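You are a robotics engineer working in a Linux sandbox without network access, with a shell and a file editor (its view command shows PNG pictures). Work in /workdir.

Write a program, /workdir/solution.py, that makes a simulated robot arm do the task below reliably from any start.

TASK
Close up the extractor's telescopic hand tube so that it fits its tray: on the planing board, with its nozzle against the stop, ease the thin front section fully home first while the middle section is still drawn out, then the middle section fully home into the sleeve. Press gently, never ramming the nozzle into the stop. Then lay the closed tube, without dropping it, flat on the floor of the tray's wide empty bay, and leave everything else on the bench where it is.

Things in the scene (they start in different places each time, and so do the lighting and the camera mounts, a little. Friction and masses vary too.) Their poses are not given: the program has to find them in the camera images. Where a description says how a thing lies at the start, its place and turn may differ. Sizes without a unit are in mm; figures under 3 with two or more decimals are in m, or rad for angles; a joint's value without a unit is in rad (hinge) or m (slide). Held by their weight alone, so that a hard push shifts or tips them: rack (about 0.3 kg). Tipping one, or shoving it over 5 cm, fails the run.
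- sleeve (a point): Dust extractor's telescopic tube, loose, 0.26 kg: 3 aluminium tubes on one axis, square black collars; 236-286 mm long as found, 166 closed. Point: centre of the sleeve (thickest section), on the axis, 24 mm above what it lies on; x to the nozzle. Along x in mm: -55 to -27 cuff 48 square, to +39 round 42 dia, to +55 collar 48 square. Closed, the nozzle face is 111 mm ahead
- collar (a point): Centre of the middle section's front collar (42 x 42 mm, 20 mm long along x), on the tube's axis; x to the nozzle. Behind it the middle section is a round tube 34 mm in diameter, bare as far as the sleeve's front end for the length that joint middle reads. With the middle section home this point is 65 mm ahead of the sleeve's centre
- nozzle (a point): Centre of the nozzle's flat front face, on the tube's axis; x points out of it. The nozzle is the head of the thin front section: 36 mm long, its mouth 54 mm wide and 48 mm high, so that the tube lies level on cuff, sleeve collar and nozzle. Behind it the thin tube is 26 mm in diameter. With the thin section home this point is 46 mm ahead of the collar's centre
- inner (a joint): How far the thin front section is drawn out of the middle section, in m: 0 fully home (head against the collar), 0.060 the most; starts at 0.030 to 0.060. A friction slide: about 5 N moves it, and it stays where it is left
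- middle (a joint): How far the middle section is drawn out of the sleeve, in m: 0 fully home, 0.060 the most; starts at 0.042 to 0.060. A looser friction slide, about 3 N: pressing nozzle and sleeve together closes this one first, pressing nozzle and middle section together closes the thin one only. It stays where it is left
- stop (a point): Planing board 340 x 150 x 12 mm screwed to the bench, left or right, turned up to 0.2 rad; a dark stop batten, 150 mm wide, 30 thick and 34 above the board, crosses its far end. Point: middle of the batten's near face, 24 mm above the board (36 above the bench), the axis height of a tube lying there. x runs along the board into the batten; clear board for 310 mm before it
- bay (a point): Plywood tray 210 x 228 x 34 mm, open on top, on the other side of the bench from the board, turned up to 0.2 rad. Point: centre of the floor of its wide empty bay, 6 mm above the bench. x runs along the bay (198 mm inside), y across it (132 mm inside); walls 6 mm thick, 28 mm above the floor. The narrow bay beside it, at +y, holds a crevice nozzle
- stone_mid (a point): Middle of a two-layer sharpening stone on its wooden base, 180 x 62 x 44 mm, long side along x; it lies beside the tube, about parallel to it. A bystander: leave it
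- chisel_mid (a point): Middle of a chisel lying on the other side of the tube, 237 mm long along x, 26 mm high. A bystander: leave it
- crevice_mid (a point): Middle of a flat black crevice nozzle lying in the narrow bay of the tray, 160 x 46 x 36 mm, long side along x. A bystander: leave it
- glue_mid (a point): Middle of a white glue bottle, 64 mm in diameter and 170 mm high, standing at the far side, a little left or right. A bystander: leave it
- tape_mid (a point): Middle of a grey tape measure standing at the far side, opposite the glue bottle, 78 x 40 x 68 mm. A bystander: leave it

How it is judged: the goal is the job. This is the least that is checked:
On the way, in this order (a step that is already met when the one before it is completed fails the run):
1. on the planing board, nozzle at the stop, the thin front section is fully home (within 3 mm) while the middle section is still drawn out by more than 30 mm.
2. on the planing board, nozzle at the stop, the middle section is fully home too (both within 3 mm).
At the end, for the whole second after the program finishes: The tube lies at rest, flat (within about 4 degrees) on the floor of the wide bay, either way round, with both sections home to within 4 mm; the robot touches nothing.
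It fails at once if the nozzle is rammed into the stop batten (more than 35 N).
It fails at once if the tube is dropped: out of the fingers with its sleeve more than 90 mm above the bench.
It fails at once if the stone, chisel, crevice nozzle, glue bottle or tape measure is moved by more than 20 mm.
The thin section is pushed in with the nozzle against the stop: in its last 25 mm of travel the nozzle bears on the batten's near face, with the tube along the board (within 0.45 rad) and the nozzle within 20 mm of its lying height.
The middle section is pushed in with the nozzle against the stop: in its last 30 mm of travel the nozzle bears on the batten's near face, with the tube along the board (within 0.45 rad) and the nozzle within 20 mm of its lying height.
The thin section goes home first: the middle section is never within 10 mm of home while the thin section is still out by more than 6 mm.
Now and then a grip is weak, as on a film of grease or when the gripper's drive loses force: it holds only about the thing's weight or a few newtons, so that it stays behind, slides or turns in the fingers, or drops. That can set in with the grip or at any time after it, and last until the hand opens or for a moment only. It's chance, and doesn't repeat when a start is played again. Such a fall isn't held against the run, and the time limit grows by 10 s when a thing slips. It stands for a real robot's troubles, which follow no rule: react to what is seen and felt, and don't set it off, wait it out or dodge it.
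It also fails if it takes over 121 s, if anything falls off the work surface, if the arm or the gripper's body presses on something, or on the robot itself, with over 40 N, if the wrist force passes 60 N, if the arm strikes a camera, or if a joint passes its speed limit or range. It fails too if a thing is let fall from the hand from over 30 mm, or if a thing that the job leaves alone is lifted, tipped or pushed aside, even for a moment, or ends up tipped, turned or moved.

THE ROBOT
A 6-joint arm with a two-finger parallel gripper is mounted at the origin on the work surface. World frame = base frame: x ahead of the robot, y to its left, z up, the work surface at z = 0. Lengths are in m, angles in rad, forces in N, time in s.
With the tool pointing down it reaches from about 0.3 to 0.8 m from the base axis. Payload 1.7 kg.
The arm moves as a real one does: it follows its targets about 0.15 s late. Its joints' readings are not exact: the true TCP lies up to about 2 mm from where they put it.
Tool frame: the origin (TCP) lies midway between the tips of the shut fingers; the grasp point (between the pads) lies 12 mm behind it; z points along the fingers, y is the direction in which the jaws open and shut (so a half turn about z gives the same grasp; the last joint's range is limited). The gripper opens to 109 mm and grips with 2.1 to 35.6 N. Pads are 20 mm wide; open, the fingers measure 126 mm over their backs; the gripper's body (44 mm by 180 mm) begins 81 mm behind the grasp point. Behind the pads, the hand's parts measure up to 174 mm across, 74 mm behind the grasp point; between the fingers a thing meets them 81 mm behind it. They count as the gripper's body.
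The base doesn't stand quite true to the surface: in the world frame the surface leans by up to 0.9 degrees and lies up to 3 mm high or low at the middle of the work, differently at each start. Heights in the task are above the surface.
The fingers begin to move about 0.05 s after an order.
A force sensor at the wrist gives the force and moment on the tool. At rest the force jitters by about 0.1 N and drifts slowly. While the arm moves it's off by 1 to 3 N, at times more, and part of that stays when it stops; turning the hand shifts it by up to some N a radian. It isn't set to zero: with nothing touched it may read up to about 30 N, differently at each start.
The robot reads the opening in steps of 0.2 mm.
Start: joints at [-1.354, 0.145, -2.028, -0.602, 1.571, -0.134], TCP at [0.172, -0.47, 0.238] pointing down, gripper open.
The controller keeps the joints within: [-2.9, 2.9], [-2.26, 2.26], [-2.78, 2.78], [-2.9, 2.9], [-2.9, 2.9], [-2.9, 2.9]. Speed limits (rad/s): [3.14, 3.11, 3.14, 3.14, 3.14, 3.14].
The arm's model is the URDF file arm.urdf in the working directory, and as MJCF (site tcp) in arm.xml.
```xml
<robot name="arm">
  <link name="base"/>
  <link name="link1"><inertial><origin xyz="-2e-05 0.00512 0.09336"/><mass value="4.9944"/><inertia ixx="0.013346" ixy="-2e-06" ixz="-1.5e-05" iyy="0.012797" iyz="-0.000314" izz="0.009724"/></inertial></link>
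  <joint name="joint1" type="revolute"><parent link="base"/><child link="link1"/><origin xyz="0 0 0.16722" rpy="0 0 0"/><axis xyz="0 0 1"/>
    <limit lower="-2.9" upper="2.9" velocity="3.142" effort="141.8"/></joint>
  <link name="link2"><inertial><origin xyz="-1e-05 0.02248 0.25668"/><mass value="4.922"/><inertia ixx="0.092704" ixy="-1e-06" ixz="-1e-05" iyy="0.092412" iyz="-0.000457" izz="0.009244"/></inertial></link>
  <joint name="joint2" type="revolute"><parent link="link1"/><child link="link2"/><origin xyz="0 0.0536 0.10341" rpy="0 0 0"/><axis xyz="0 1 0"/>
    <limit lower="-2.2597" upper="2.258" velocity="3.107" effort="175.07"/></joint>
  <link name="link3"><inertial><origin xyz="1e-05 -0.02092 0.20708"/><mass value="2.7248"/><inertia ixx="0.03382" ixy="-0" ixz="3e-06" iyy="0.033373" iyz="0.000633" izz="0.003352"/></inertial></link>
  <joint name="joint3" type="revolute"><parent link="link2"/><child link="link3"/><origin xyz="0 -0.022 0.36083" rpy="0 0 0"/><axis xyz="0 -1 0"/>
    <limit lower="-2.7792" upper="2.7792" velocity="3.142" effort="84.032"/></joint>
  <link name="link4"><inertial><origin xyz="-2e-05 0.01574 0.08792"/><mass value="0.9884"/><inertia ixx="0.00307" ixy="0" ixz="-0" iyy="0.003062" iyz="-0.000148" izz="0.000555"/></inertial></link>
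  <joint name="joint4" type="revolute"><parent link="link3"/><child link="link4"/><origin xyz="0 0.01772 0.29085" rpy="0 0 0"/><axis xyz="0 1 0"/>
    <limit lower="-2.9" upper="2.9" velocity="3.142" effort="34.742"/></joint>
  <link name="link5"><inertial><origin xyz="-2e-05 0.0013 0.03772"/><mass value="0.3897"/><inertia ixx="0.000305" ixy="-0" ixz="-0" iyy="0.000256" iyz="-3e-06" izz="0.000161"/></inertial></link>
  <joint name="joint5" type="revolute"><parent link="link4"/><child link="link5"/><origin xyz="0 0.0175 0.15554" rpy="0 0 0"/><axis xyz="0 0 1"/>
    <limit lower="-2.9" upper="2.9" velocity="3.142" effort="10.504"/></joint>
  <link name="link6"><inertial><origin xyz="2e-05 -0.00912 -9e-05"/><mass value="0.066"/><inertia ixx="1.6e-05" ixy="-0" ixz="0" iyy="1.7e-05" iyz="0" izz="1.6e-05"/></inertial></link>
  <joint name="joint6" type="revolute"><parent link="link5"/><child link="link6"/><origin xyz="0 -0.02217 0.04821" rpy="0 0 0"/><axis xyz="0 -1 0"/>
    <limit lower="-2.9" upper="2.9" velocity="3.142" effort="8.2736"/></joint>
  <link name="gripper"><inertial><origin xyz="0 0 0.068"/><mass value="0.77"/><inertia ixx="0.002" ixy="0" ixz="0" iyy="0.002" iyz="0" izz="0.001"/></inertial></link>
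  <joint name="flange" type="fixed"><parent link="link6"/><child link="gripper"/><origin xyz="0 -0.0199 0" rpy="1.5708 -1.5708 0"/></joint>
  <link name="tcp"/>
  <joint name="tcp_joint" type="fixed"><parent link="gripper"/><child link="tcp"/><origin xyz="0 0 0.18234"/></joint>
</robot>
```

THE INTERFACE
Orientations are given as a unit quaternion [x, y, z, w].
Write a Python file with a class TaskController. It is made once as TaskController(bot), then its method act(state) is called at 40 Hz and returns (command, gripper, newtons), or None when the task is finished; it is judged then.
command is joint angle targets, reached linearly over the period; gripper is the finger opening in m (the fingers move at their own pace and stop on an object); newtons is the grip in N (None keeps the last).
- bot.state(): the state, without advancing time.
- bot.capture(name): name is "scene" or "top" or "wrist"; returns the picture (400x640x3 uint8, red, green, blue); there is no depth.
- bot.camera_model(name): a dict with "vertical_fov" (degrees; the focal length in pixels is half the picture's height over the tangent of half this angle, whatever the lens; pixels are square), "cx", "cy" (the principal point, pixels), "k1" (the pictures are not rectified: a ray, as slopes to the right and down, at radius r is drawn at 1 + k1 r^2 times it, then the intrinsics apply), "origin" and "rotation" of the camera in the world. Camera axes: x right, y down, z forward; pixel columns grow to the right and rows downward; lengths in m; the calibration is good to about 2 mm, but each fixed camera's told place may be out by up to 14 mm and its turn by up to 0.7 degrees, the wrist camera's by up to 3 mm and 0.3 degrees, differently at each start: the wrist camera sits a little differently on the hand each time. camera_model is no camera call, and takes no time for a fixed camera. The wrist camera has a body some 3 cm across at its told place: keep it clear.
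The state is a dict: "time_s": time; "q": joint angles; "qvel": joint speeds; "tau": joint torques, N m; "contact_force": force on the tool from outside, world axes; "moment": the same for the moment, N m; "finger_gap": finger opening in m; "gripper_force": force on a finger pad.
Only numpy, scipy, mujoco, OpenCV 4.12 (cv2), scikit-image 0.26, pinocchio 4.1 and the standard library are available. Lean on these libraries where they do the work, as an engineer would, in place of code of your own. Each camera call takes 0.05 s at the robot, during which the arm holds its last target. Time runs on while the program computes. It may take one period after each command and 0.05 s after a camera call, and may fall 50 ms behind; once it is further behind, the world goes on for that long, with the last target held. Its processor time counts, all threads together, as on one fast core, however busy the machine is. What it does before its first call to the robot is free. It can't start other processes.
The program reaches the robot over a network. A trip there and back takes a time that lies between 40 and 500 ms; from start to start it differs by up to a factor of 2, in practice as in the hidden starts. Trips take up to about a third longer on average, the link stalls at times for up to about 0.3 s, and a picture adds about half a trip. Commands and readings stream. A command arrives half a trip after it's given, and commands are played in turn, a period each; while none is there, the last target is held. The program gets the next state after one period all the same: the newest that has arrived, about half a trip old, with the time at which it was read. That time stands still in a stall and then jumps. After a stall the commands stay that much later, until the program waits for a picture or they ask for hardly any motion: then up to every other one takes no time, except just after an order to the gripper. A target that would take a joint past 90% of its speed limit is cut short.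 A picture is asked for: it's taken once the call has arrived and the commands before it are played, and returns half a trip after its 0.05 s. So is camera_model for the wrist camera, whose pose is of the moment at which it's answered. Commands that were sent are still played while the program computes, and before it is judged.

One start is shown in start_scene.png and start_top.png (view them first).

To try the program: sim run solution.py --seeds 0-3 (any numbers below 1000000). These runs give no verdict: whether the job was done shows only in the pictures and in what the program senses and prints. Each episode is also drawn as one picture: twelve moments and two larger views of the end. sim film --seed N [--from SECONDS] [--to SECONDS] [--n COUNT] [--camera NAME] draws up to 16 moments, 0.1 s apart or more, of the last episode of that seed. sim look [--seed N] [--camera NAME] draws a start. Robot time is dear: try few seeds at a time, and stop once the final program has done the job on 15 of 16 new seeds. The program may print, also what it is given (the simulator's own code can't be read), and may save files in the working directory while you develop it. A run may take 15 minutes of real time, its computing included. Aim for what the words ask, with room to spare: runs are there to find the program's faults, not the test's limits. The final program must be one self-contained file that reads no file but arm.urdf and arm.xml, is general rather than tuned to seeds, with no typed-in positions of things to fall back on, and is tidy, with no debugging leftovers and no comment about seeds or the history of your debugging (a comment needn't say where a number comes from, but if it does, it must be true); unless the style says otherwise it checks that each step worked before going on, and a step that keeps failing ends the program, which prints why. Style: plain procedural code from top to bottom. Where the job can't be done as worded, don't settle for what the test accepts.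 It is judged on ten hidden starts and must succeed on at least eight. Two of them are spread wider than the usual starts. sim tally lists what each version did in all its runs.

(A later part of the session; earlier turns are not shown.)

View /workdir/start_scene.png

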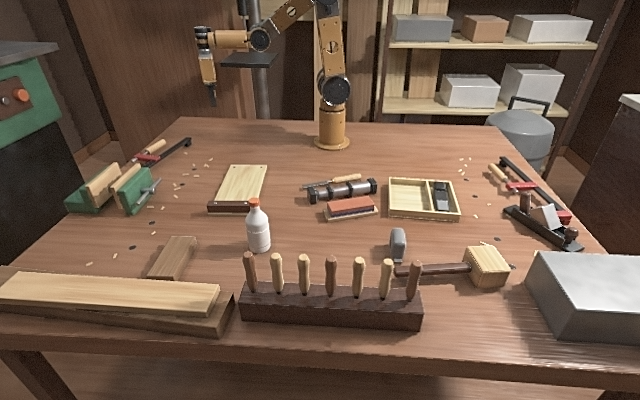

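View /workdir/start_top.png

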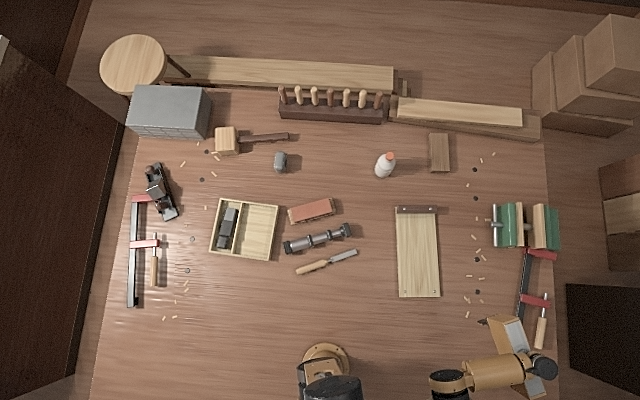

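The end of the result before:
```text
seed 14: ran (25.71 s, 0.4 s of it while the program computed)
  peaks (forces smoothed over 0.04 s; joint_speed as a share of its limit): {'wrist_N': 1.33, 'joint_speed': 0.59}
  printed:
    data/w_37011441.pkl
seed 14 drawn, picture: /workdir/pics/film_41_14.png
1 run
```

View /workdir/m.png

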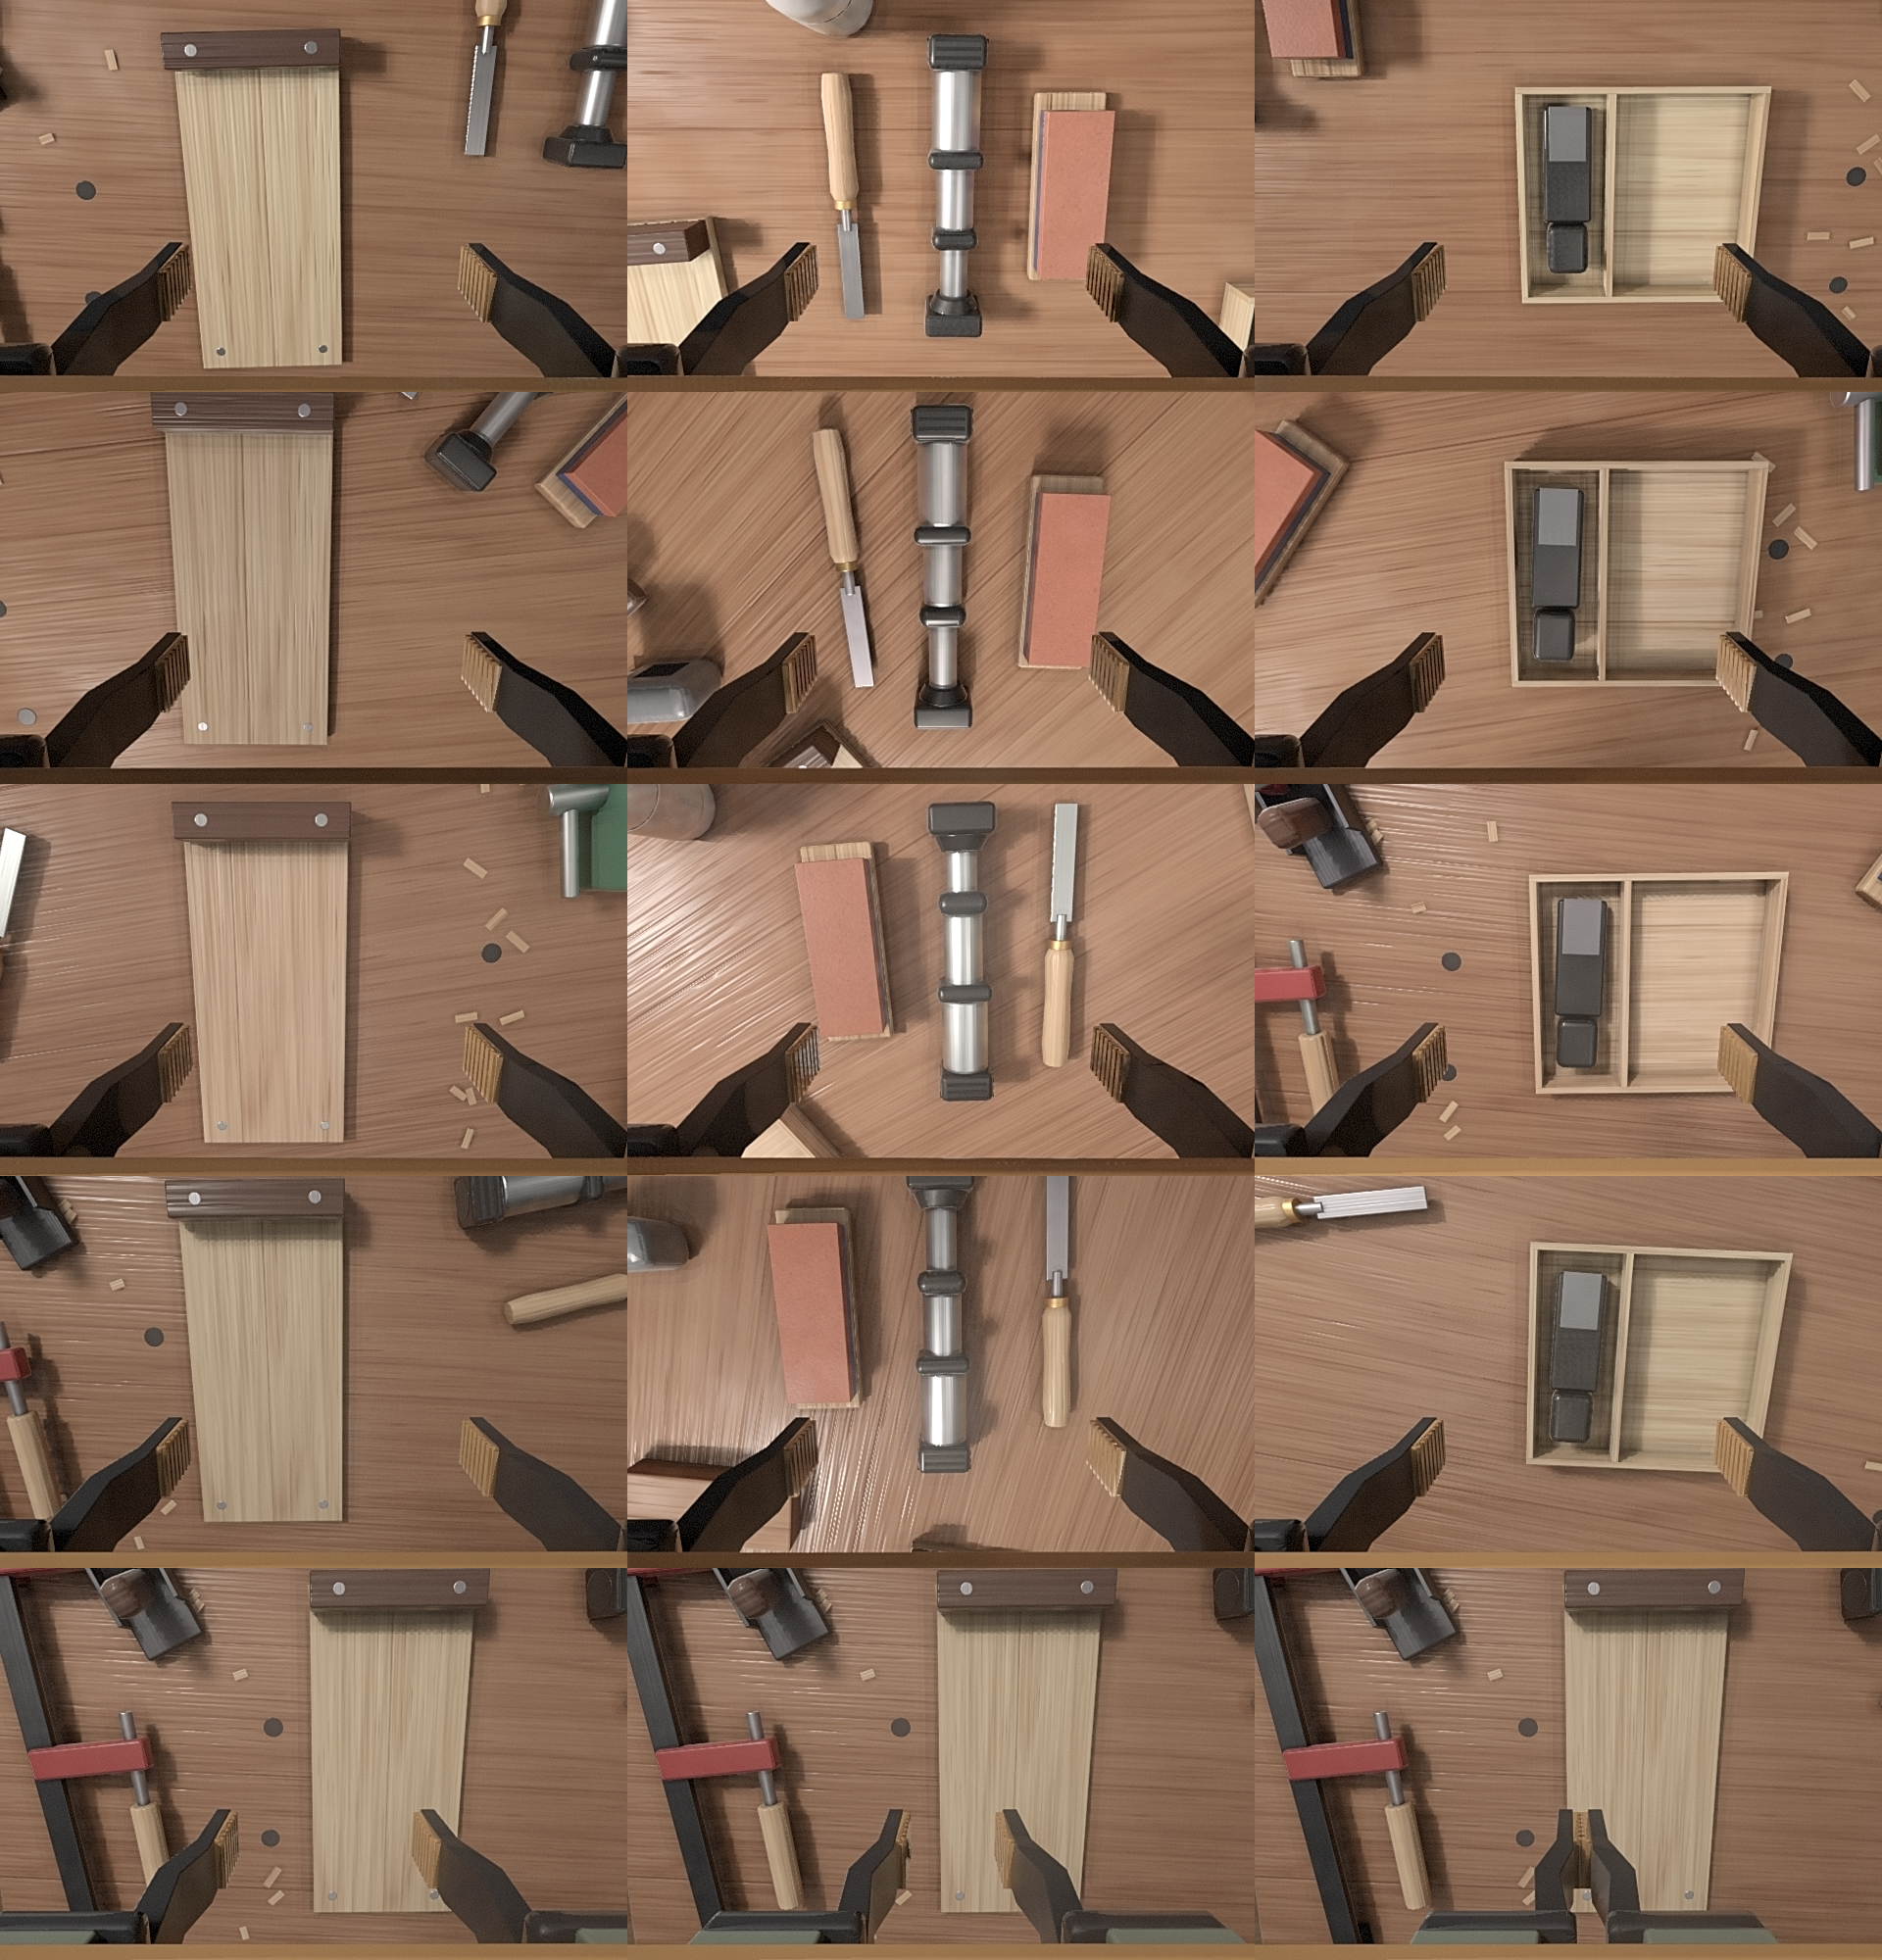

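```bash
cd /workdir; cat > dev2.py <<'E'
import pickle
exec(open('vis.py').read()+open('kin.py').read())
np.set_printoptions(precision=4,suppress=True)
R=[]
for s in (2,6,13,14):
    d=pickle.load(open(f'data/w{s}.pkl','rb')); R.append(d['tu2'][0][:380,280:385]);
    if s in (6,14): R.append(d['tu0'][0][:380,215:320])
    for k in ('b0','b1','tu0','tu2','tr0','tr1'):
        im,m,st,q=d[k]; p,Rr=forward(st['q']); pc,_=forward(q)
        print(s,k,Rr.T@(m['origin']-p),Rotation.from_matrix(Rr.T@Rotation.from_quat(m['rotation']).as_matrix()).as_rotvec(),(p-pc)*1000,st['contact_force'])
cv2.imwrite('m.png',cv2.resize(np.hstack(R)[...,::-1],None,fx=3,fy=3,interpolation=cv2.INTER_CUBIC))
E
python3 dev2.py
```

View /workdir/m.png

View /workdir/pics/film_41_14.png

```text
2 b0 [ 0.0658 -0.0036 -0.1625] [-0.1881 -0.1866  1.5629] [ 0.2204 -0.309   0.1024] [ -0.6518  -6.2582 -27.0448]
2 b1 [ 0.0658 -0.0036 -0.1625] [-0.1881 -0.1866  1.5628] [ 0.3276 -0.3461  0.0927] [ -0.7598  -6.5023 -27.1442]
2 tu0 [ 0.0658 -0.0037 -0.1625] [-0.1881 -0.1866  1.5628] [ 0.0114 -0.9365  0.1959] [ -0.8875  -6.6388 -26.4955]
2 tu2 [ 0.0658 -0.0037 -0.1625] [-0.1881 -0.1866  1.5628] [ 0.0042  0.1276 -0.0556] [ -0.5129  -6.5759 -27.2548]
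2 tr0 [ 0.0658 -0.0037 -0.1625] [-0.1881 -0.1866  1.5628] [-0.1496 -0.1238  0.0317] [ -0.8628  -6.524  -27.0626]
2 tr1 [ 0.0658 -0.0036 -0.1625] [-0.1881 -0.1866  1.5628] [-0.1844 -0.3413 -0.1057] [ -0.5314  -6.5773 -26.6915]
6 b0 [ 0.0658 -0.0037 -0.1625] [-0.1881 -0.1866  1.5628] [ 0.1679 -0.0032  0.1084] [-11.1721  24.597    3.2019]
6 b1 [ 0.0658 -0.0036 -0.1625] [-0.1881 -0.1866  1.5629] [ 0.0407 -0.0594  0.0575] [-11.3587  24.7031   2.6167]
6 tu0 [ 0.0658 -0.0037 -0.1625] [-0.1881 -0.1866  1.5628] [ 0.0054 -0.0725  0.0409] [-10.7869  24.9563   2.8626]
6 tu2 [ 0.0658 -0.0037 -0.1625] [-0.1881 -0.1866  1.5628] [ 0.0082  0.0278 -0.0422] [-10.5337  25.1291   3.1588]
6 tr0 [ 0.0658 -0.0037 -0.1625] [-0.1881 -0.1866  1.5628] [-0.2895 -0.1893  0.1277] [-10.9976  24.9271   2.7496]
6 tr1 [ 0.0658 -0.0037 -0.1625] [-0.1881 -0.1866  1.5628] [-0.1862 -0.2497 -0.087 ] [-11.1766  24.5978   2.6864]
13 b0 [ 0.0658 -0.0037 -0.1625] [-0.1881 -0.1866  1.5628] [-0.2604 -0.2437  0.1274] [-4.067  41.8692 12.0963]
13 b1 [ 0.0658 -0.0037 -0.1625] [-0.1881 -0.1866  1.5628] [-0.2373 -0.4638 -0.0966] [-3.8212 41.9766 11.9926]
13 tu0 [ 0.0658 -0.0036 -0.1625] [-0.1881 -0.1866  1.5629] [-0.0135 -0.2546  0.0342] [-4.0655 42.6749 12.3696]
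13 tu2 [ 0.0658 -0.0037 -0.1625] [-0.1881 -0.1866  1.5628] [ 0.0306  0.1009 -0.0839] [-4.0996 42.5106 12.379 ]
13 tr0 [ 0.0658 -0.0037 -0.1625] [-0.1881 -0.1866  1.5628] [ 0.1831 -0.276   0.0328] [-3.5885 42.1867 11.7427]
13 tr1 [ 0.0658 -0.0036 -0.1625] [-0.1881 -0.1866  1.5628] [ 0.3408 -0.4451  0.2387] [-3.6655 42.2493 11.9881]
14 b0 [ 0.0658 -0.0036 -0.1625] [-0.1881 -0.1866  1.5628] [0.0315 0.0371 0.0953] [12.2301  9.6647 -5.6664]
14 b1 [ 0.0658 -0.0037 -0.1625] [-0.1881 -0.1866  1.5628] [ 0.2431 -0.2634  0.0292] [12.3789  9.0726 -5.2251]
14 tu0 [ 0.0658 -0.0037 -0.1625] [-0.1881 -0.1866  1.5628] [-0.0108  0.1023  0.0254] [12.0561  9.4153 -5.3041]
14 tu2 [ 0.0658 -0.0037 -0.1625] [-0.1881 -0.1866  1.5628] [ 0.0136 -0.0228 -0.0316] [12.0262  9.2758 -5.8175]
14 tr0 [ 0.0658 -0.0037 -0.1625] [-0.1881 -0.1866  1.5628] [-0.026  -0.0334  0.0034] [11.9282  9.3402 -5.6777]
14 tr1 [ 0.0658 -0.0036 -0.1625] [-0.1881 -0.1866  1.5629] [-0.0035 -0.0109 -0.0541] [12.2343  9.4839 -5.5232]
```

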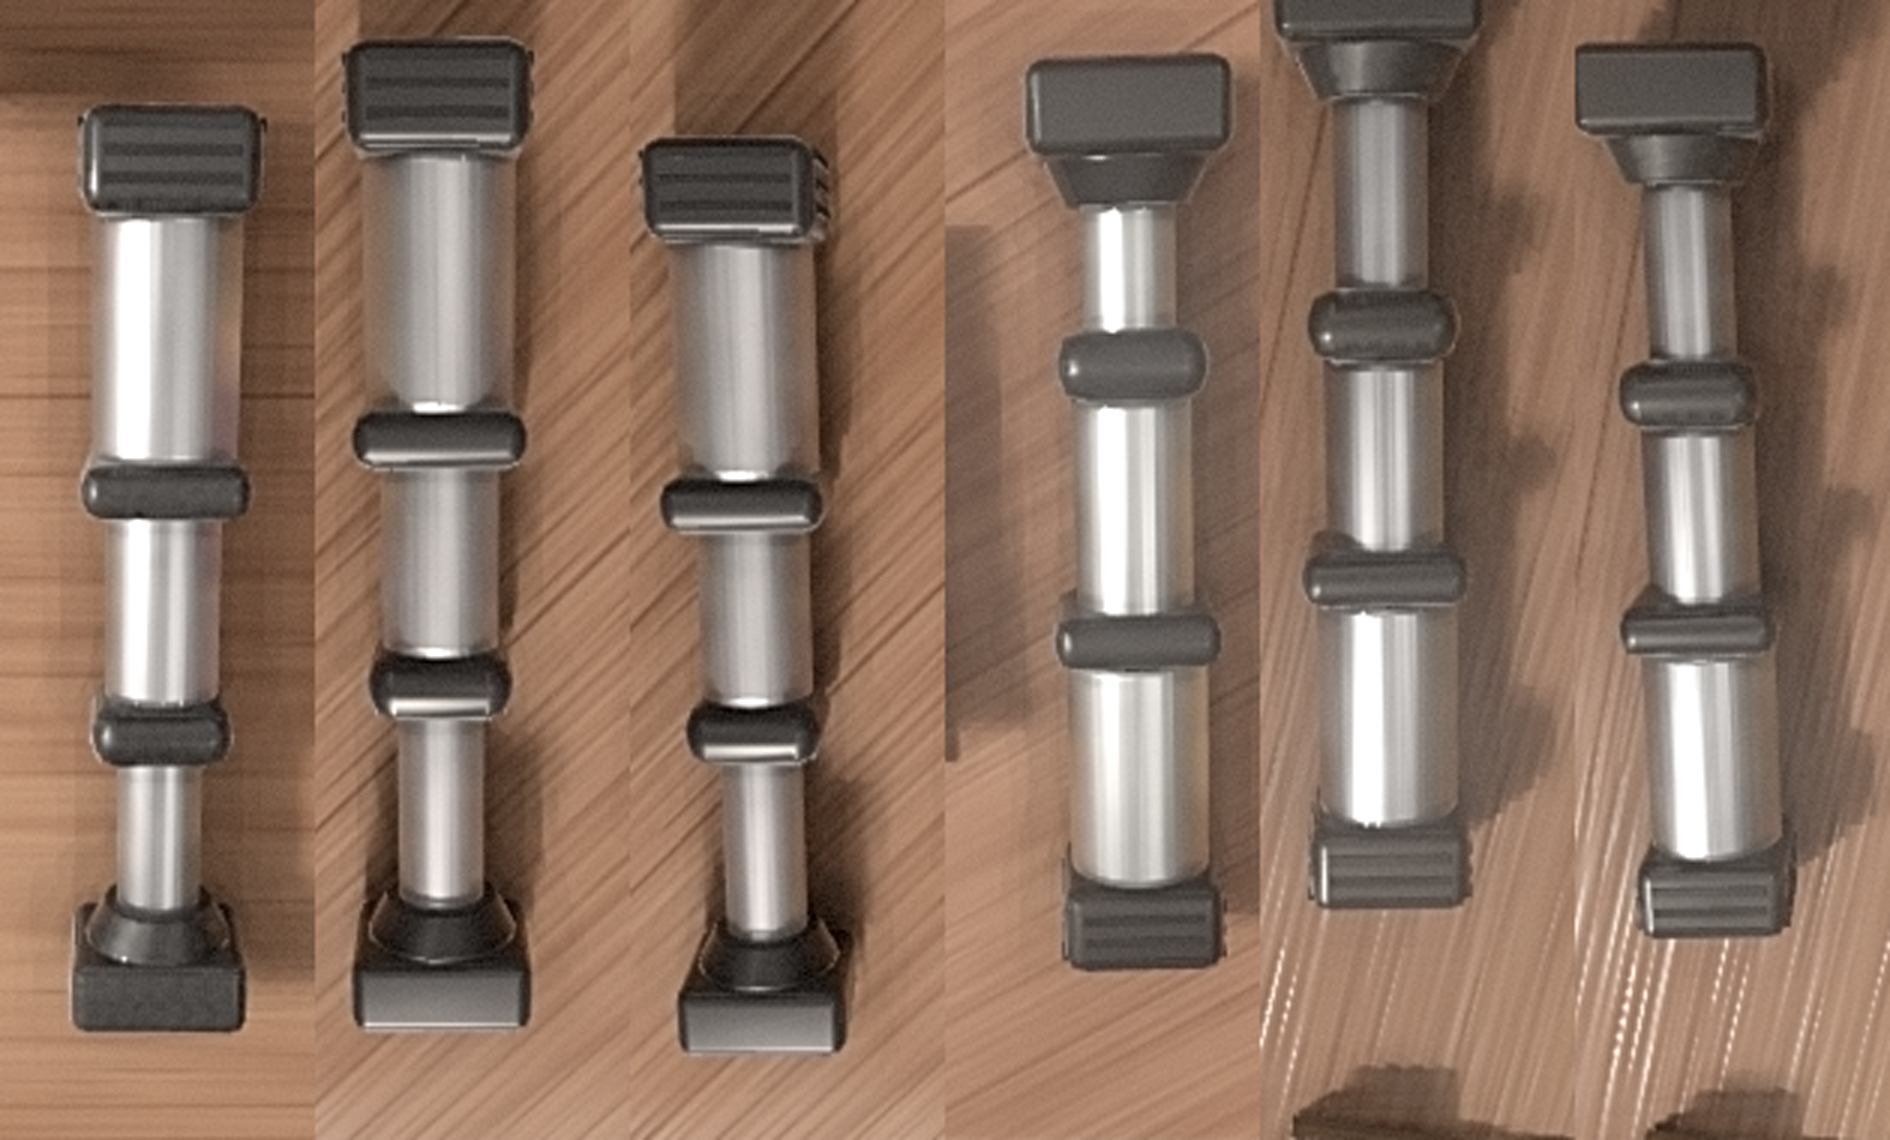

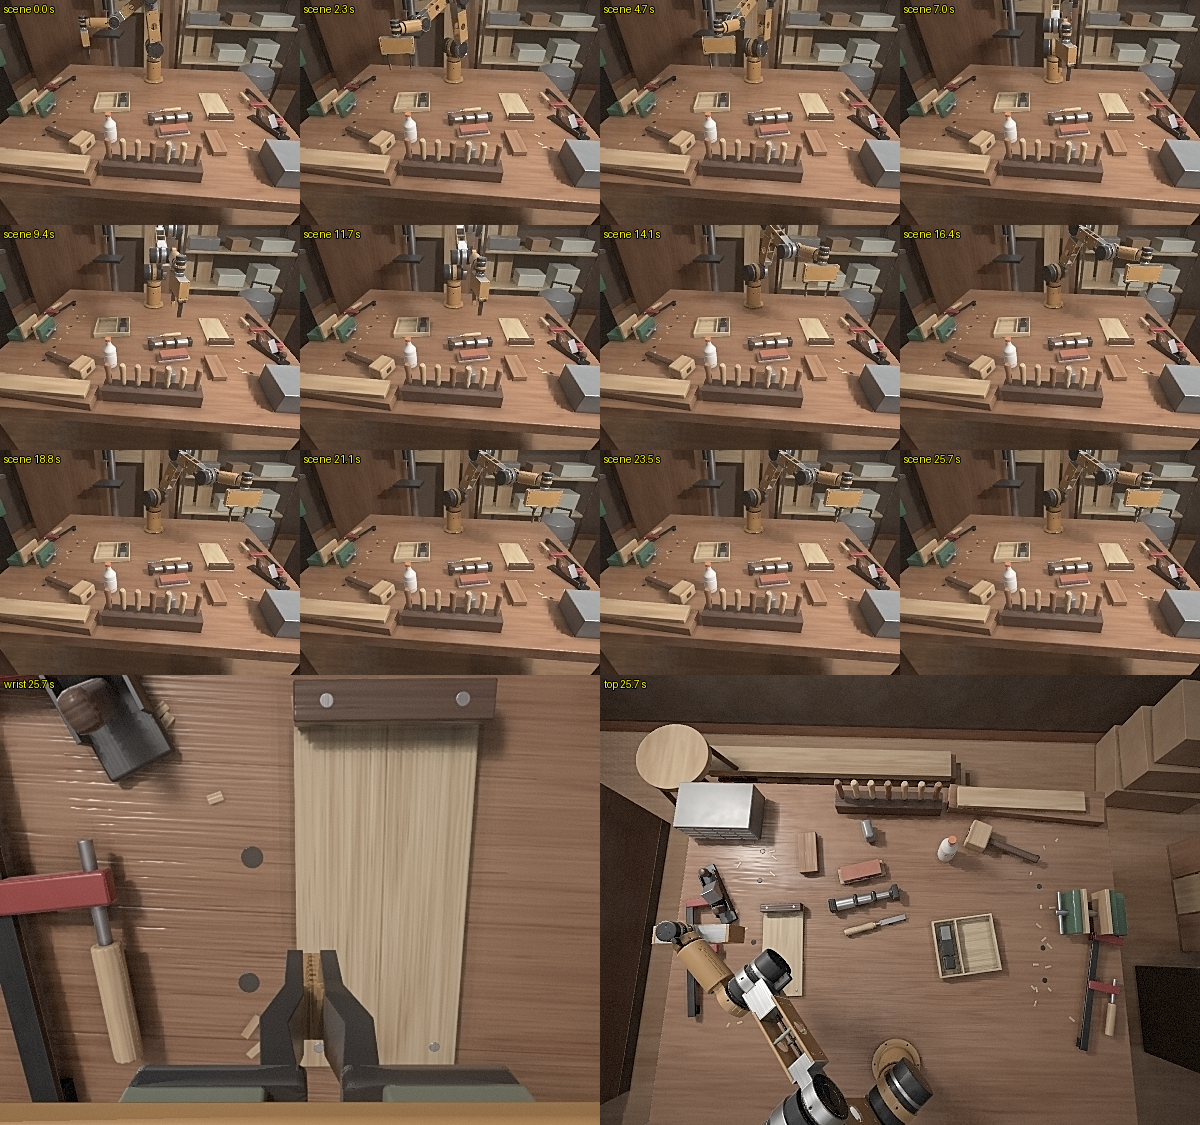

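```bash
cd /workdir; cat > fit.py <<'E'
from scipy.optimize import least_squares
X_AXIS, Y_AXIS = np.eye(3)[:2]
ARC = np.linspace(0, np.pi / 2, 4)

def frame(pose):
    return Rotation.from_euler("ZY", pose[3:5]).as_matrix()

def rim(outward, along, face, low, high, radius, cue, section=0):
    """Edge probes on one upright face of a rounded block"""
    outward = np.array([*outward, 0.0])
    tangent = np.abs(outward[[1, 0, 2]])
    inset = radius * (1 - np.cos(ARC))
    out = np.r_[face - inset, face - inset]
    up = np.r_[high - radius * (1 - np.sin(ARC)), low + radius * (1 - np.sin(ARC))]
    profile = np.outer(out, outward) + np.outer(up, [0, 0, 1])
    return [((profile + t * tangent) / 1000, outward, tangent, cue, section) for t in along]

INTO_WOOD = (1.0, 4.0, 0.0)
INTO_METAL = (1.0, 0.0, 0.0)
OFF_PALE = (-0.15, 0.0, -20.0)

def tube_edges(middle, inner):
    edges = []
    blocks = [(-55, -27, 24, 24, 4, 0), (39, 55, 24, 24, 6, 0), (55, 75, 21, 21, 8, 1), (91, 111, 27, 24, 3, 2)]
    for x0, x1, half, top, radius, section in blocks:
        along = np.linspace(x0 + radius, x1 - radius, 4)
        for side in (-1, 1):
            edges += rim((0, side), along, half, -top, top, radius, INTO_WOOD, section)
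    wide, narrow = np.linspace(-16, 16, 6), np.linspace(-5, 5, 4)
    edges += rim((-1, 0), wide, 55, -24, 24, 4, INTO_WOOD)
    edges += rim((1, 0), wide, 111, -24, 24, 3, INTO_WOOD, 2)
    edges += rim((1, 0), narrow, -27, 17, 24, 4, INTO_METAL)
    edges += rim((-1, 0), narrow, -39, 15, 24, 6, INTO_METAL)
    if middle > 0.006:
        edges += rim((1, 0), narrow, 55, 11, 24, 6, INTO_METAL)
        edges += rim((-1, 0), narrow, -55, 9, 21, 8, INTO_METAL, 1)
    if inner > 0.006:
        edges += rim((1, 0), narrow, 75, 5, 21, 8, INTO_METAL, 1)
        edges += rim((-1, 0), narrow, -75, 13, 15, 0, INTO_METAL, 2)
    return edges

def board_edges():
    edges = rim((-1, 0), np.linspace(-65, 65, 14), 310, -36, -24, 0, OFF_PALE)
    edges += rim((-1, 0), np.linspace(-65, 65, 14), 0, -24, 10, 0, tuple(-c for c in OFF_PALE))
    for side in (-1, 1):
        edges += rim((0, side), np.linspace(-300, -25, 20), 75, -36, -24, 0, OFF_PALE)
    return edges

def tray_edges():
    edges = []
    for side in (-1, 1):
        edges += rim((side, 0), np.linspace(-62, 146, 16), 105, -6, 28, 0, OFF_PALE)
        edges += rim((0, side), np.linspace(-95, 95, 16), 114 + 42 * side, -6, 28, 0, OFF_PALE)
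    return edges

def to_world(pose, points, section):
    drawn = np.r_[0, np.cumsum(pose[5:7])][section]
    return (points + drawn[..., None] * X_AXIS) @ frame(pose).T + pose[:3]

def in_sight(pixels):
    col, row = pixels[..., 0], pixels[..., 1]
    return (abs(col - 320) < 314) & (row > 5) & (row < 372) & ((row < 236) | (abs(col - 328) < 120))

DBG=[]
def fit(views, edges, guess, spread, reaches=(14, 7, 4, 3)):
    profiles, outward, tangent, cue, section = (np.array(column) for column in zip(*edges))
    pose = np.array(guess, float)
    for reach in reaches:
        offsets = np.arange(-reach - 1, reach + 1.1, 0.5)
        found = []
        for cues, cam in views:
            centre = profiles.mean(1)
            at = project(cam, to_world(pose, centre, section))
            run = project(cam, to_world(pose, centre + 0.001 * tangent, section)) - at
            away = project(cam, to_world(pose, centre + 0.001 * outward, section)) - at
            normal = run[:, ::-1] * [1, -1] / np.linalg.norm(run, axis=1, keepdims=True)
            normal *= np.sign((normal * away).sum(1, keepdims=True))
            pixels = project(cam, to_world(pose, profiles, section[:, None]))
            outermost = np.arange(len(edges)), (pixels * normal[:, None]).sum(-1).argmax(1)
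            points, at = profiles[outermost], pixels[outermost]
            line = (sample(cues, at[:, None] + offsets[:, None] * normal[:, None]) * cue[:, None]).sum(-1)
            rise = line[:, 4:] - line[:, :-4]
            peak = (rise * np.exp(-0.5 * (offsets[2:-2] / reach) ** 2)).argmax(1)
            near = np.clip(rise - 0.6 * rise[np.arange(len(peak)), peak, None], 1e-9, None) * (abs(np.arange(rise.shape[1]) - peak[:, None]) < 4)
            shift = near @ offsets[2:-2] / near.sum(1)
            seen = in_sight(at)
            good = seen & (rise[np.arange(len(peak)), peak] > 0.08)
            found.append((cam, points[good], section[good], (at + shift[:, None] * normal)[good], normal[good], seen.sum()))
        def misses(p):
            return np.concatenate([((project(c, to_world(p, pts, sec)) - hit) * n).sum(1) for c, pts, sec, hit, n, _ in found])
        pose = least_squares(lambda p: np.r_[misses(p), (p - guess) / spread], pose, loss="cauchy", f_scale=max(0.7, reach / 5), x_scale=[1,1,1,10,10,1,1], max_nfev=12).x
    DBG[:]=[found,misses(pose)]
    return pose, (abs(misses(pose)) < 1.5).sum() / max(sum(f[-1] for f in found), 20)

def sleeve_score(band):
    metal=band(LIGHT,-23,35,-12,12)
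    cuff=metal-band(LIGHT,-53,-30,-18,18)
    ring=metal-band(LIGHT,41,53,-18,18)
    grey=8*(np.minimum(band(WARM,-50,106,30,44),band(WARM,-50,106,-44,-30))-band(WARM,-50,106,-10,10))
    end=8*(band(WARM,-76,-60,-14,14)-band(WARM,-50,106,-10,10))
    terms=[cuff,ring,grey,end]
    return np.min(terms,0)+np.mean(terms,0)

def read_bands(cues, cam, centre, heading):
    """returns score, pose"""
    x = np.arange(-130, 290)
    pose = np.r_[centre, heading, 0, 0, 0]
    strip = np.stack(np.broadcast_arrays(x[:, None], np.arange(-9, 10, 3), 19), -1) / 1000
    pixels = project(cam, strip @ frame(pose).T + centre)
    light, warm, _ = sample(cues, pixels).mean(1).T
    metal, black = np.median(light[abs(x - 6) < 25]), np.median(light[abs(x + 41) < 10])
    bright = np.clip(4 * (light - black) / max(metal - black, 0.2) - 2, -1, 1)
    wood = np.clip((warm - 0.085) / 0.04, -1, 1)
    visible = in_sight(pixels[:, 3])
    sums = [np.r_[0, np.cumsum(v * visible)] for v in (bright - 2 * wood, -bright - 2*wood)]
    s, m, i = np.meshgrid(np.arange(-10, 11, 2), np.arange(0, 63, 2), np.arange(0, 63, 2), indexing="ij")
    bounds = [-55, -27, 39, 55, 55 + m, 75 + m, 75 + m + i, 111 + m + i]
    score = sum(sums[1 - k % 2][bounds[k + 1] + s - x[0]] - sums[1 - k % 2][bounds[k] + s - x[0]] for k in range(7))
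    best = np.unravel_index(score.argmax(), score.shape)
    pose[:3] += frame(pose)[:, 0] * s[best] / 1000
    pose[5:] = m[best] / 1000, i[best] / 1000
    return score[best], pose
E
cat > dev3.py <<'E'
import pickle,time
exec(open('vis.py').read()+open('kin.py').read()+open('fit.py').read())
np.set_printoptions(precision=1,suppress=True,linewidth=150)
def draw(im,k=0):
    im=cv2.resize(im[...,::-1],None,fx=2,fy=2); n0=sum(len(f[3]) for f in DBG[0][:k])
    for h,e in zip(DBG[0][k][3],DBG[1][n0:]): cv2.circle(im,tuple((h*2+.5).round().astype(int).tolist()),2,(0,255,0) if abs(e)<1 else (0,0,255),-1)
    return im
rows=[]
for s in (2,6,13,14):
    d=pickle.load(open(f'data/w{s}.pkl','rb')); V={k:(colour_cues(d[k][0]),d[k][1]) for k in ('b0','b1','tr0','tr1','tu0','tu1','tu2')}
    row=[]
    for o,E,off,z in (('b',board_edges(),[.155,0,0],.036),('tr',tray_edges(),[0,-.042,0],.006)):
        _,p,h=d[o]
        _,p,h=sweep(*V[o+'0'],p,.04,.003,h+np.arange(-.09,.1,.03),board_score if o=='b' else tray_score)
        g=np.r_[p,h,0,0,0]; g[:3]+=frame(g)@off; g[2]=z
        for ks in ('0','1','01'):
            t=time.time();P,q=fit([V[o+k] for k in ks],E,g,np.array([.05,.05,.01,.2,.005,1,1])); print(s,o,ks,P[:5]*1000,round(q,2),round(time.time()-t,2))
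        row.append(draw(d[o+'0'][0])[:,200:900])
    _,p,h=d['tu']; t=time.time()
    sc,p,h=sweep(*V['tu0'],p+[0,0,.005],.05,.003,h+np.arange(-.2,.21,.04),sleeve_score); p[2]=.024
    b,g=read_bands(*V['tu0'],p,h); e=np.array([np.cos(h),np.sin(h),0])
    print(sc,b,read_bands(*V['tu0'],p+.012*e,h+np.pi)[0],g*1000,time.time()-t)
    for ks in ('0','1','2','012','01'):
        t=time.time();P,q=fit([V['tu'+k] for k in ks],tube_edges(*g[5:]),g,np.array([.05,.05,.02,.2,.1 if len(ks)>1 else .005,.02,.02]),(7,4,3)); print(s,'tu',ks,P*1000,round(q,2),round(time.time()-t,2))
    row.append(draw(d['tu0'][0])[:,300:700]);rows.append(np.hstack(row))
cv2.imwrite('m.png',np.vstack(rows[1:3]))
E
python3 dev3.py
```

View /workdir/m.png

```text
2 b 0 [543.6 378.3  43.6  73.3   0.1] 1.0 0.02
2 b 1 [543.9 378.8  41.9  71.5  -0. ] 1.0 0.02
2 b 01 [543.8 378.8  42.   73.4   0.5] 1.0 0.03
2 tr 0 [ 402.8 -367.6    2.5    7.6   -2.5] 1.0 0.02
2 tr 1 [ 402.5 -367.8    3.8    4.1    0.2] 1.0 0.02
2 tr 01 [ 402.6 -367.7    3.4    5.4   -1.7] 1.0 0.03
2.1670895 765.2734 281.93958 [  684.     70.     24.  -3141.6     0.     52.     48. ] 0.014771699905395508
2 tu 0 [  684.4    69.5    15.2 -3145.8     0.4    55.8    48.9] 0.85 0.03
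2 tu 1 [  684.9    68.1    16.3 -3146.1     0.6    57.5    47.3] 0.93 0.03
2 tu 2 [  685.1    67.8    16.5 -3147.7     1.5    56.3    48.5] 0.94 0.02
2 tu 012 [  685.     68.5    18.4 -3147.2     5.9    55.6    48.5] 0.86 0.04
2 tu 01 [  684.8    68.7    18.5 -3146.6     5.1    55.3    48.5] 0.83 0.03
6 b 0 [ 560.7  273.4   43.9 -111.2   30.1] 1.0 0.02
6 b 1 [ 561.8  273.1   41.5 -114.    38.9] 1.0 0.02
6 b 01 [ 561.4  273.4   42.5 -112.1   35.1] 1.0 0.02
6 tr 0 [ 413.1 -444.6   12.7 -144.    10.7] 1.0 0.03
6 tr 1 [ 413.2 -444.2   13.2 -148.4   15.7] 0.98 0.02
6 tr 01 [ 413.2 -444.4   12.9 -146.    14.1] 0.99 0.03
1.9217637 763.5571 299.576 [ 659.9  -59.    24.  2358.4    0.    52.    58. ] 0.011200666427612305
6 tu 0 [ 660.9  -57.7   20.9 2357.7    0.4   56.6   60.7] 0.88 0.02
6 tu 1 [ 661.   -59.    19.5 2367.5    1.6   57.1   59.7] 0.85 0.03
6 tu 2 [ 661.6  -59.5   20.2 2361.9    2.9   57.1   57.8] 0.81 0.02
6 tu 012 [ 661.   -58.5   22.6 2362.2   -5.6   55.1   59.2] 0.82 0.04
6 tu 01 [ 660.8  -58.    22.5 2362.   -10.    55.1   58.2] 0.82 0.03
13 b 0 [ 561.6 -349.4   38.3 -149.8   11.9] 1.0 0.02
13 b 1 [ 562.2 -350.    40.7 -153.3   10. ] 1.0 0.02
13 b 01 [ 561.8 -349.9   39.9 -152.6    9.6] 1.0 0.02
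13 tr 0 [425.2 309.1  12.2 114.2   8.1] 1.0 0.02
13 tr 1 [425.5 308.4  10.3 110.2  15.6] 1.0 0.02
13 tr 01 [425.5 309.   11.6 112.5   6.7] 1.0 0.03
1.7329032 750.9804 259.83655 [ 470.2   55.3   24.  -541.6    0.    60.    32. ] 0.010537385940551758
13 tu 0 [ 464.    54.9   12.7 -499.    62.2   61.9   36.3] 0.87 0.02
13 tu 1 [ 465.8   51.    19.3 -507.     1.1   59.9   33.3] 0.9 0.02
13 tu 2 [ 465.5   51.5   17.5 -511.9   17.2   60.5   35. ] 0.91 0.02
13 tu 012 [ 467.1   51.1   21.3 -509.1    0.9   59.4   32.9] 0.89 0.03
13 tu 01 [ 467.1   51.1   21.5 -508.4    1.9   59.3   32.9] 0.86 0.02
14 b 0 [535.8 442.9  36.9  62.2   2. ] 1.0 0.01
14 b 1 [536.9 444.5  35.9  60.4   0.9] 1.0 0.01
14 b 01 [536.9 443.6  32.9  58.4  11.4] 0.89 0.03
14 tr 0 [ 430.4 -293.1    8.5  160.6    0.1] 1.0 0.01
14 tr 1 [ 430.6 -293.1    9.7  157.1   -2. ] 1.0 0.01
14 tr 01 [ 430.5 -293.2    9.2  158.5   -2. ] 1.0 0.02
1.5030282 691.0294 258.22162 [  572.5   213.     24.  -1341.6     0.     52.     46. ] 0.010849237442016602
14 tu 0 [  571.8   214.6    17.6 -1329.5    -2.2    51.7    50.7] 0.76 0.02
14 tu 1 [  569.6   216.8    10.6 -1330.1     0.5    54.9    51.9] 0.72 0.02
14 tu 2 [  571.2   216.7    11.9 -1327.6     1.2    54.9    49.5] 0.91 0.02
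14 tu 012 [  571.7   214.7    16.5 -1329.4   -10.2    52.9    49.8] 0.81 0.03
14 tu 01 [  571.8   214.7    16.9 -1329.7    -8.4    52.7    49.9] 0.75 0.02
```

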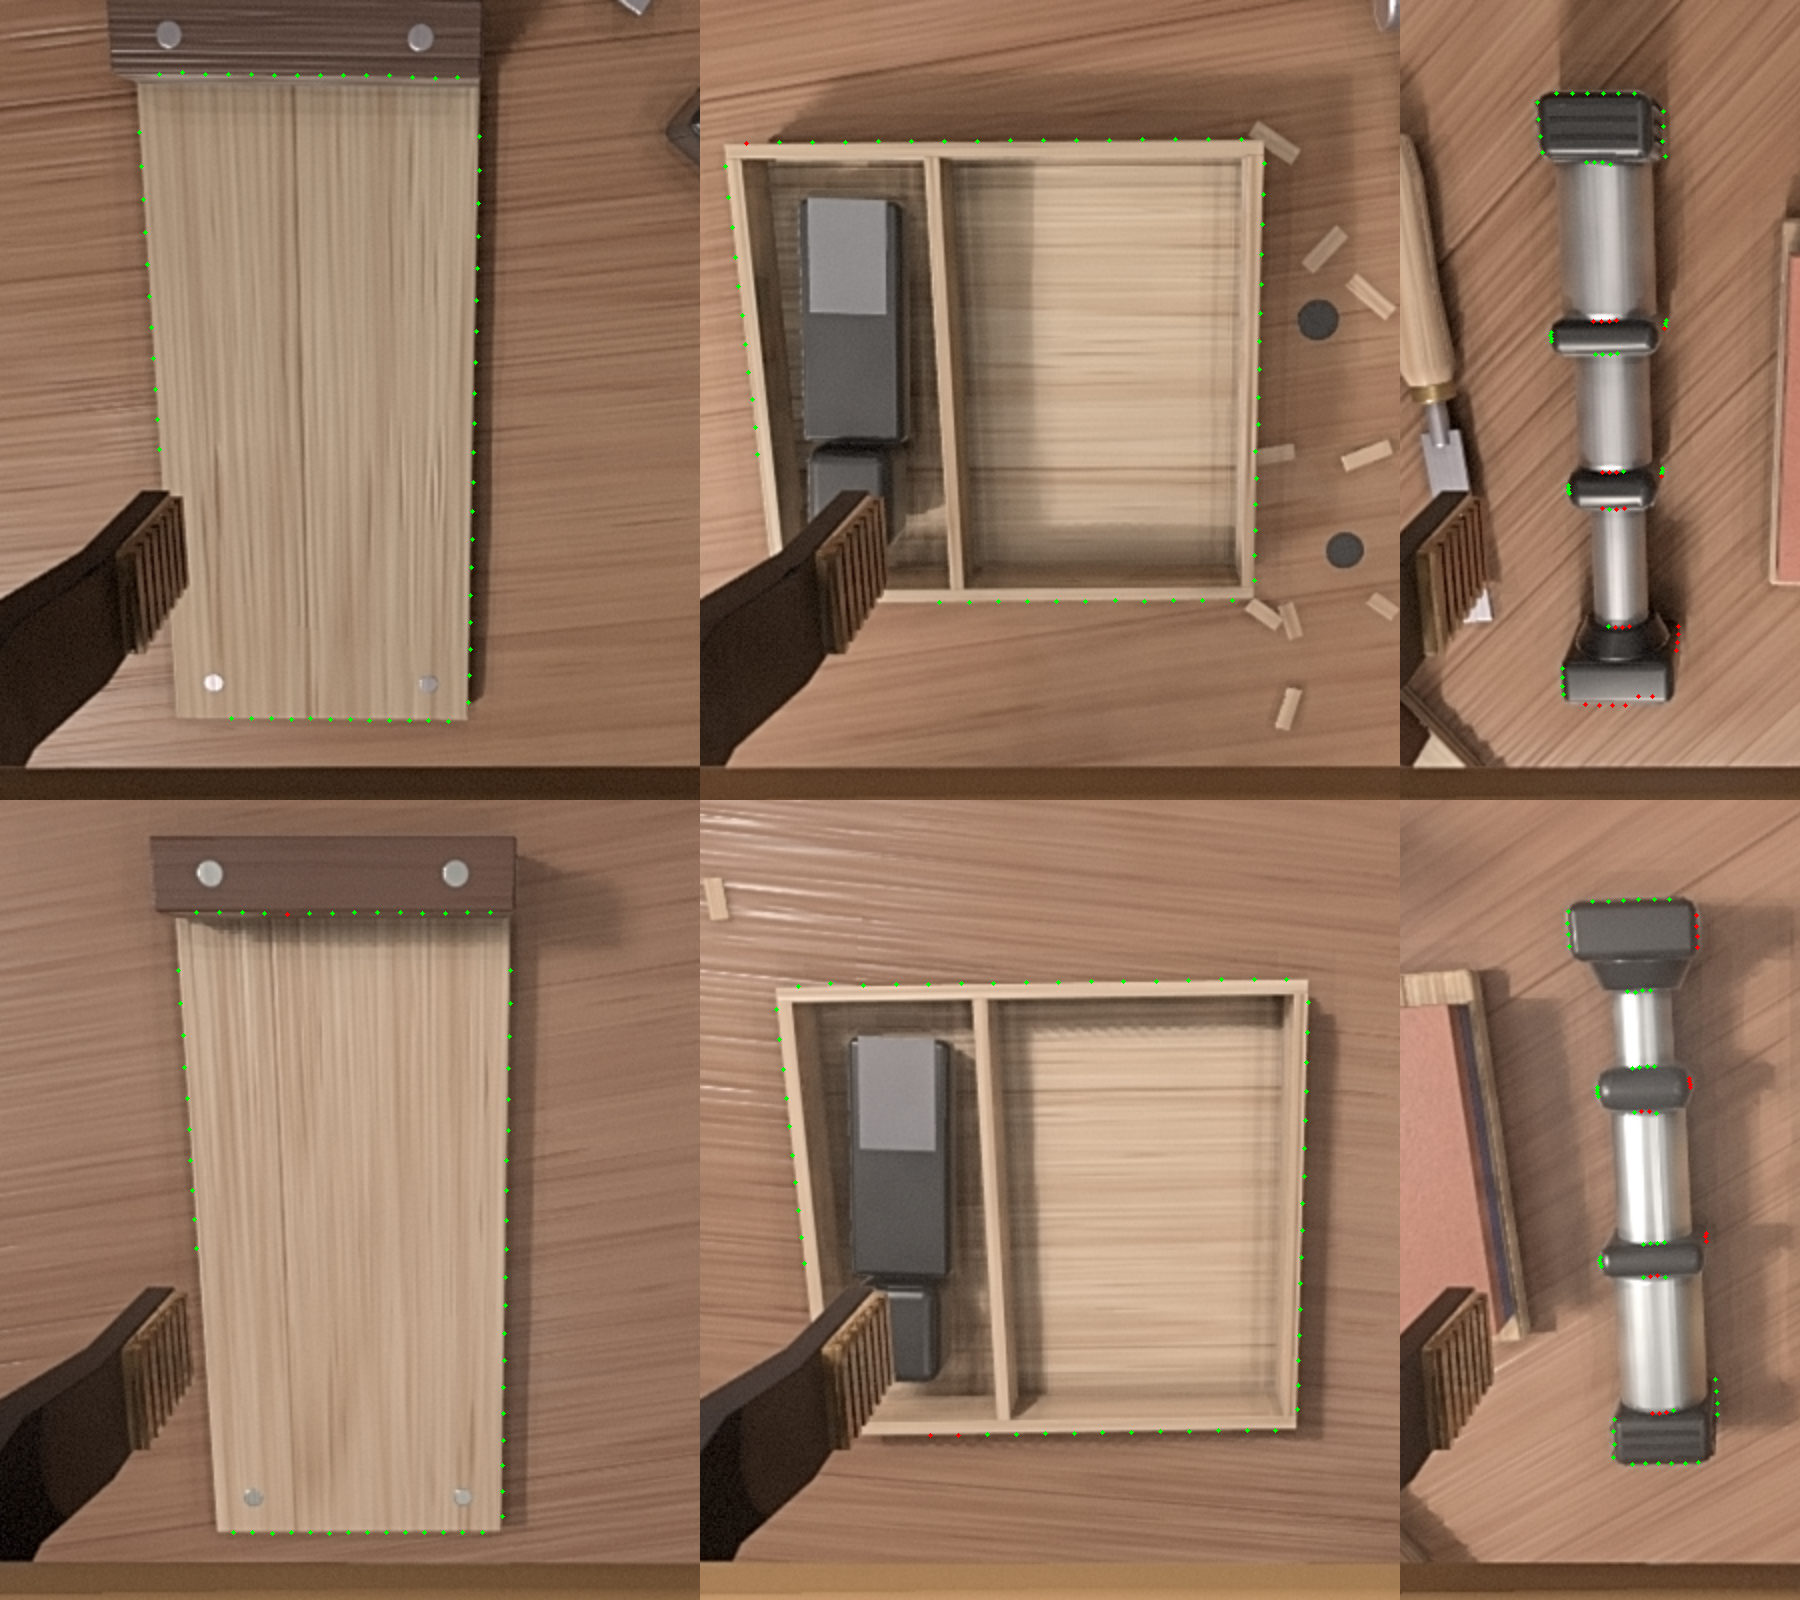

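```bash
cd /workdir; cat > dev4.py <<'E'
import pickle,time
exec(open('vis.py').read()+open('kin.py').read()+open('fit.py').read())
np.set_printoptions(precision=1,suppress=True,linewidth=150)
for s in (2,6,13,14):
    d=pickle.load(open(f'data/w{s}.pkl','rb'))
    for o in ('b','tr','tu'):
        V=[(colour_cues(d[o+k][0]),d[o+k][1]) for k in '01']
        c=(V[0][1]['origin']+V[1][1]['origin'])/2; R=Rotation.from_quat(V[0][1]['rotation']).as_matrix(); c=c+R[:,2]*.42
        X,Y=np.meshgrid(np.arange(-.2,.2,.001)+c[0],np.arange(-.2,.2,.001)+c[1]); sc=[];zs=np.arange(-.02,.025,.001)
        for z in zs:
            px=[project(m,np.stack([X,Y,0*X+z],-1)) for _,m in V]; I=[sample(v[0],p)[...,0] for v,p in zip(V,px)]; I=[i-cv2.GaussianBlur(i,(0,0),3) for i in I]
            B=lambda a:cv2.blur(a,(25,25)); ok=in_sight(px[0])&in_sight(px[1])
            sc.append(B(I[0]*I[1])/np.sqrt(B(I[0]**2)*B(I[1]**2))*ok)
        sc=np.array(sc); g=(sc.max(0)>.75)&(sc.max(0)-np.median(sc,0)>.3); z=zs[sc.argmax(0)][g]
        h=np.histogram(z,np.r_[zs-.0005,1])[0]; print(s,o,c[:2]*1000,g.sum(),[(int(round(zs[k]*1000)),h[k]) for k in np.argsort(-h)[:6]])
E
python3 dev4.py | sed 's/np.int64//g'
```

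```text
2 b [421.7 379.5] 55788 [(17, (20525)), (16, (15553)), (18, (9921)), (15, (1359)), (9, (1353)), (10, (918))]
2 tr [ 402.4 -321. ] 11065 [(24, (4266)), (23, (1661)), (7, (398)), (22, (356)), (-20, (337)), (21, (310))]
2 tu [615.7  78.6] 23925 [(24, (4026)), (9, (2751)), (15, (2293)), (3, (1844)), (16, (1316)), (-3, (873))]
6 b [413.3 289.4] 56771 [(22, (22628)), (21, (11651)), (23, (8091)), (-20, (5912)), (20, (3343)), (19, (545))]
6 tr [ 405.1 -403.4] 28248 [(-20, (12609)), (24, (1643)), (7, (1079)), (9, (1007)), (-17, (995)), (8, (988))]
6 tu [601.   -0.2] 56517 [(-2, (12841)), (-1, (10934)), (1, (8902)), (-3, (7937)), (0, (7036)), (2, (2157))]
13 b [ 432.7 -314.7] 53923 [(16, (17663)), (17, (15228)), (18, (8578)), (19, (4239)), (15, (2127)), (-18, (459))]
13 tr [421.6 368.9] 6916 [(24, (1458)), (-20, (522)), (19, (499)), (18, (327)), (11, (275)), (16, (239))]
13 tu [536.   33.2] 54458 [(5, (11346)), (6, (8313)), (4, (5474)), (14, (4452)), (3, (3747)), (7, (3057))]
14 b [390.3 446.2] 45837 [(7, (12647)), (5, (11041)), (6, (8476)), (4, (8171)), (8, (2147)), (3, (1247))]
14 tr [ 408.3 -239.8] 15676 [(24, (1623)), (17, (1062)), (18, (775)), (16, (726)), (14, (709)), (19, (673))]
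14 tu [583.8 165.9] 42244 [(-5, (10415)), (-4, (9725)), (-3, (7247)), (11, (3775)), (-6, (2967)), (12, (1722))]
```

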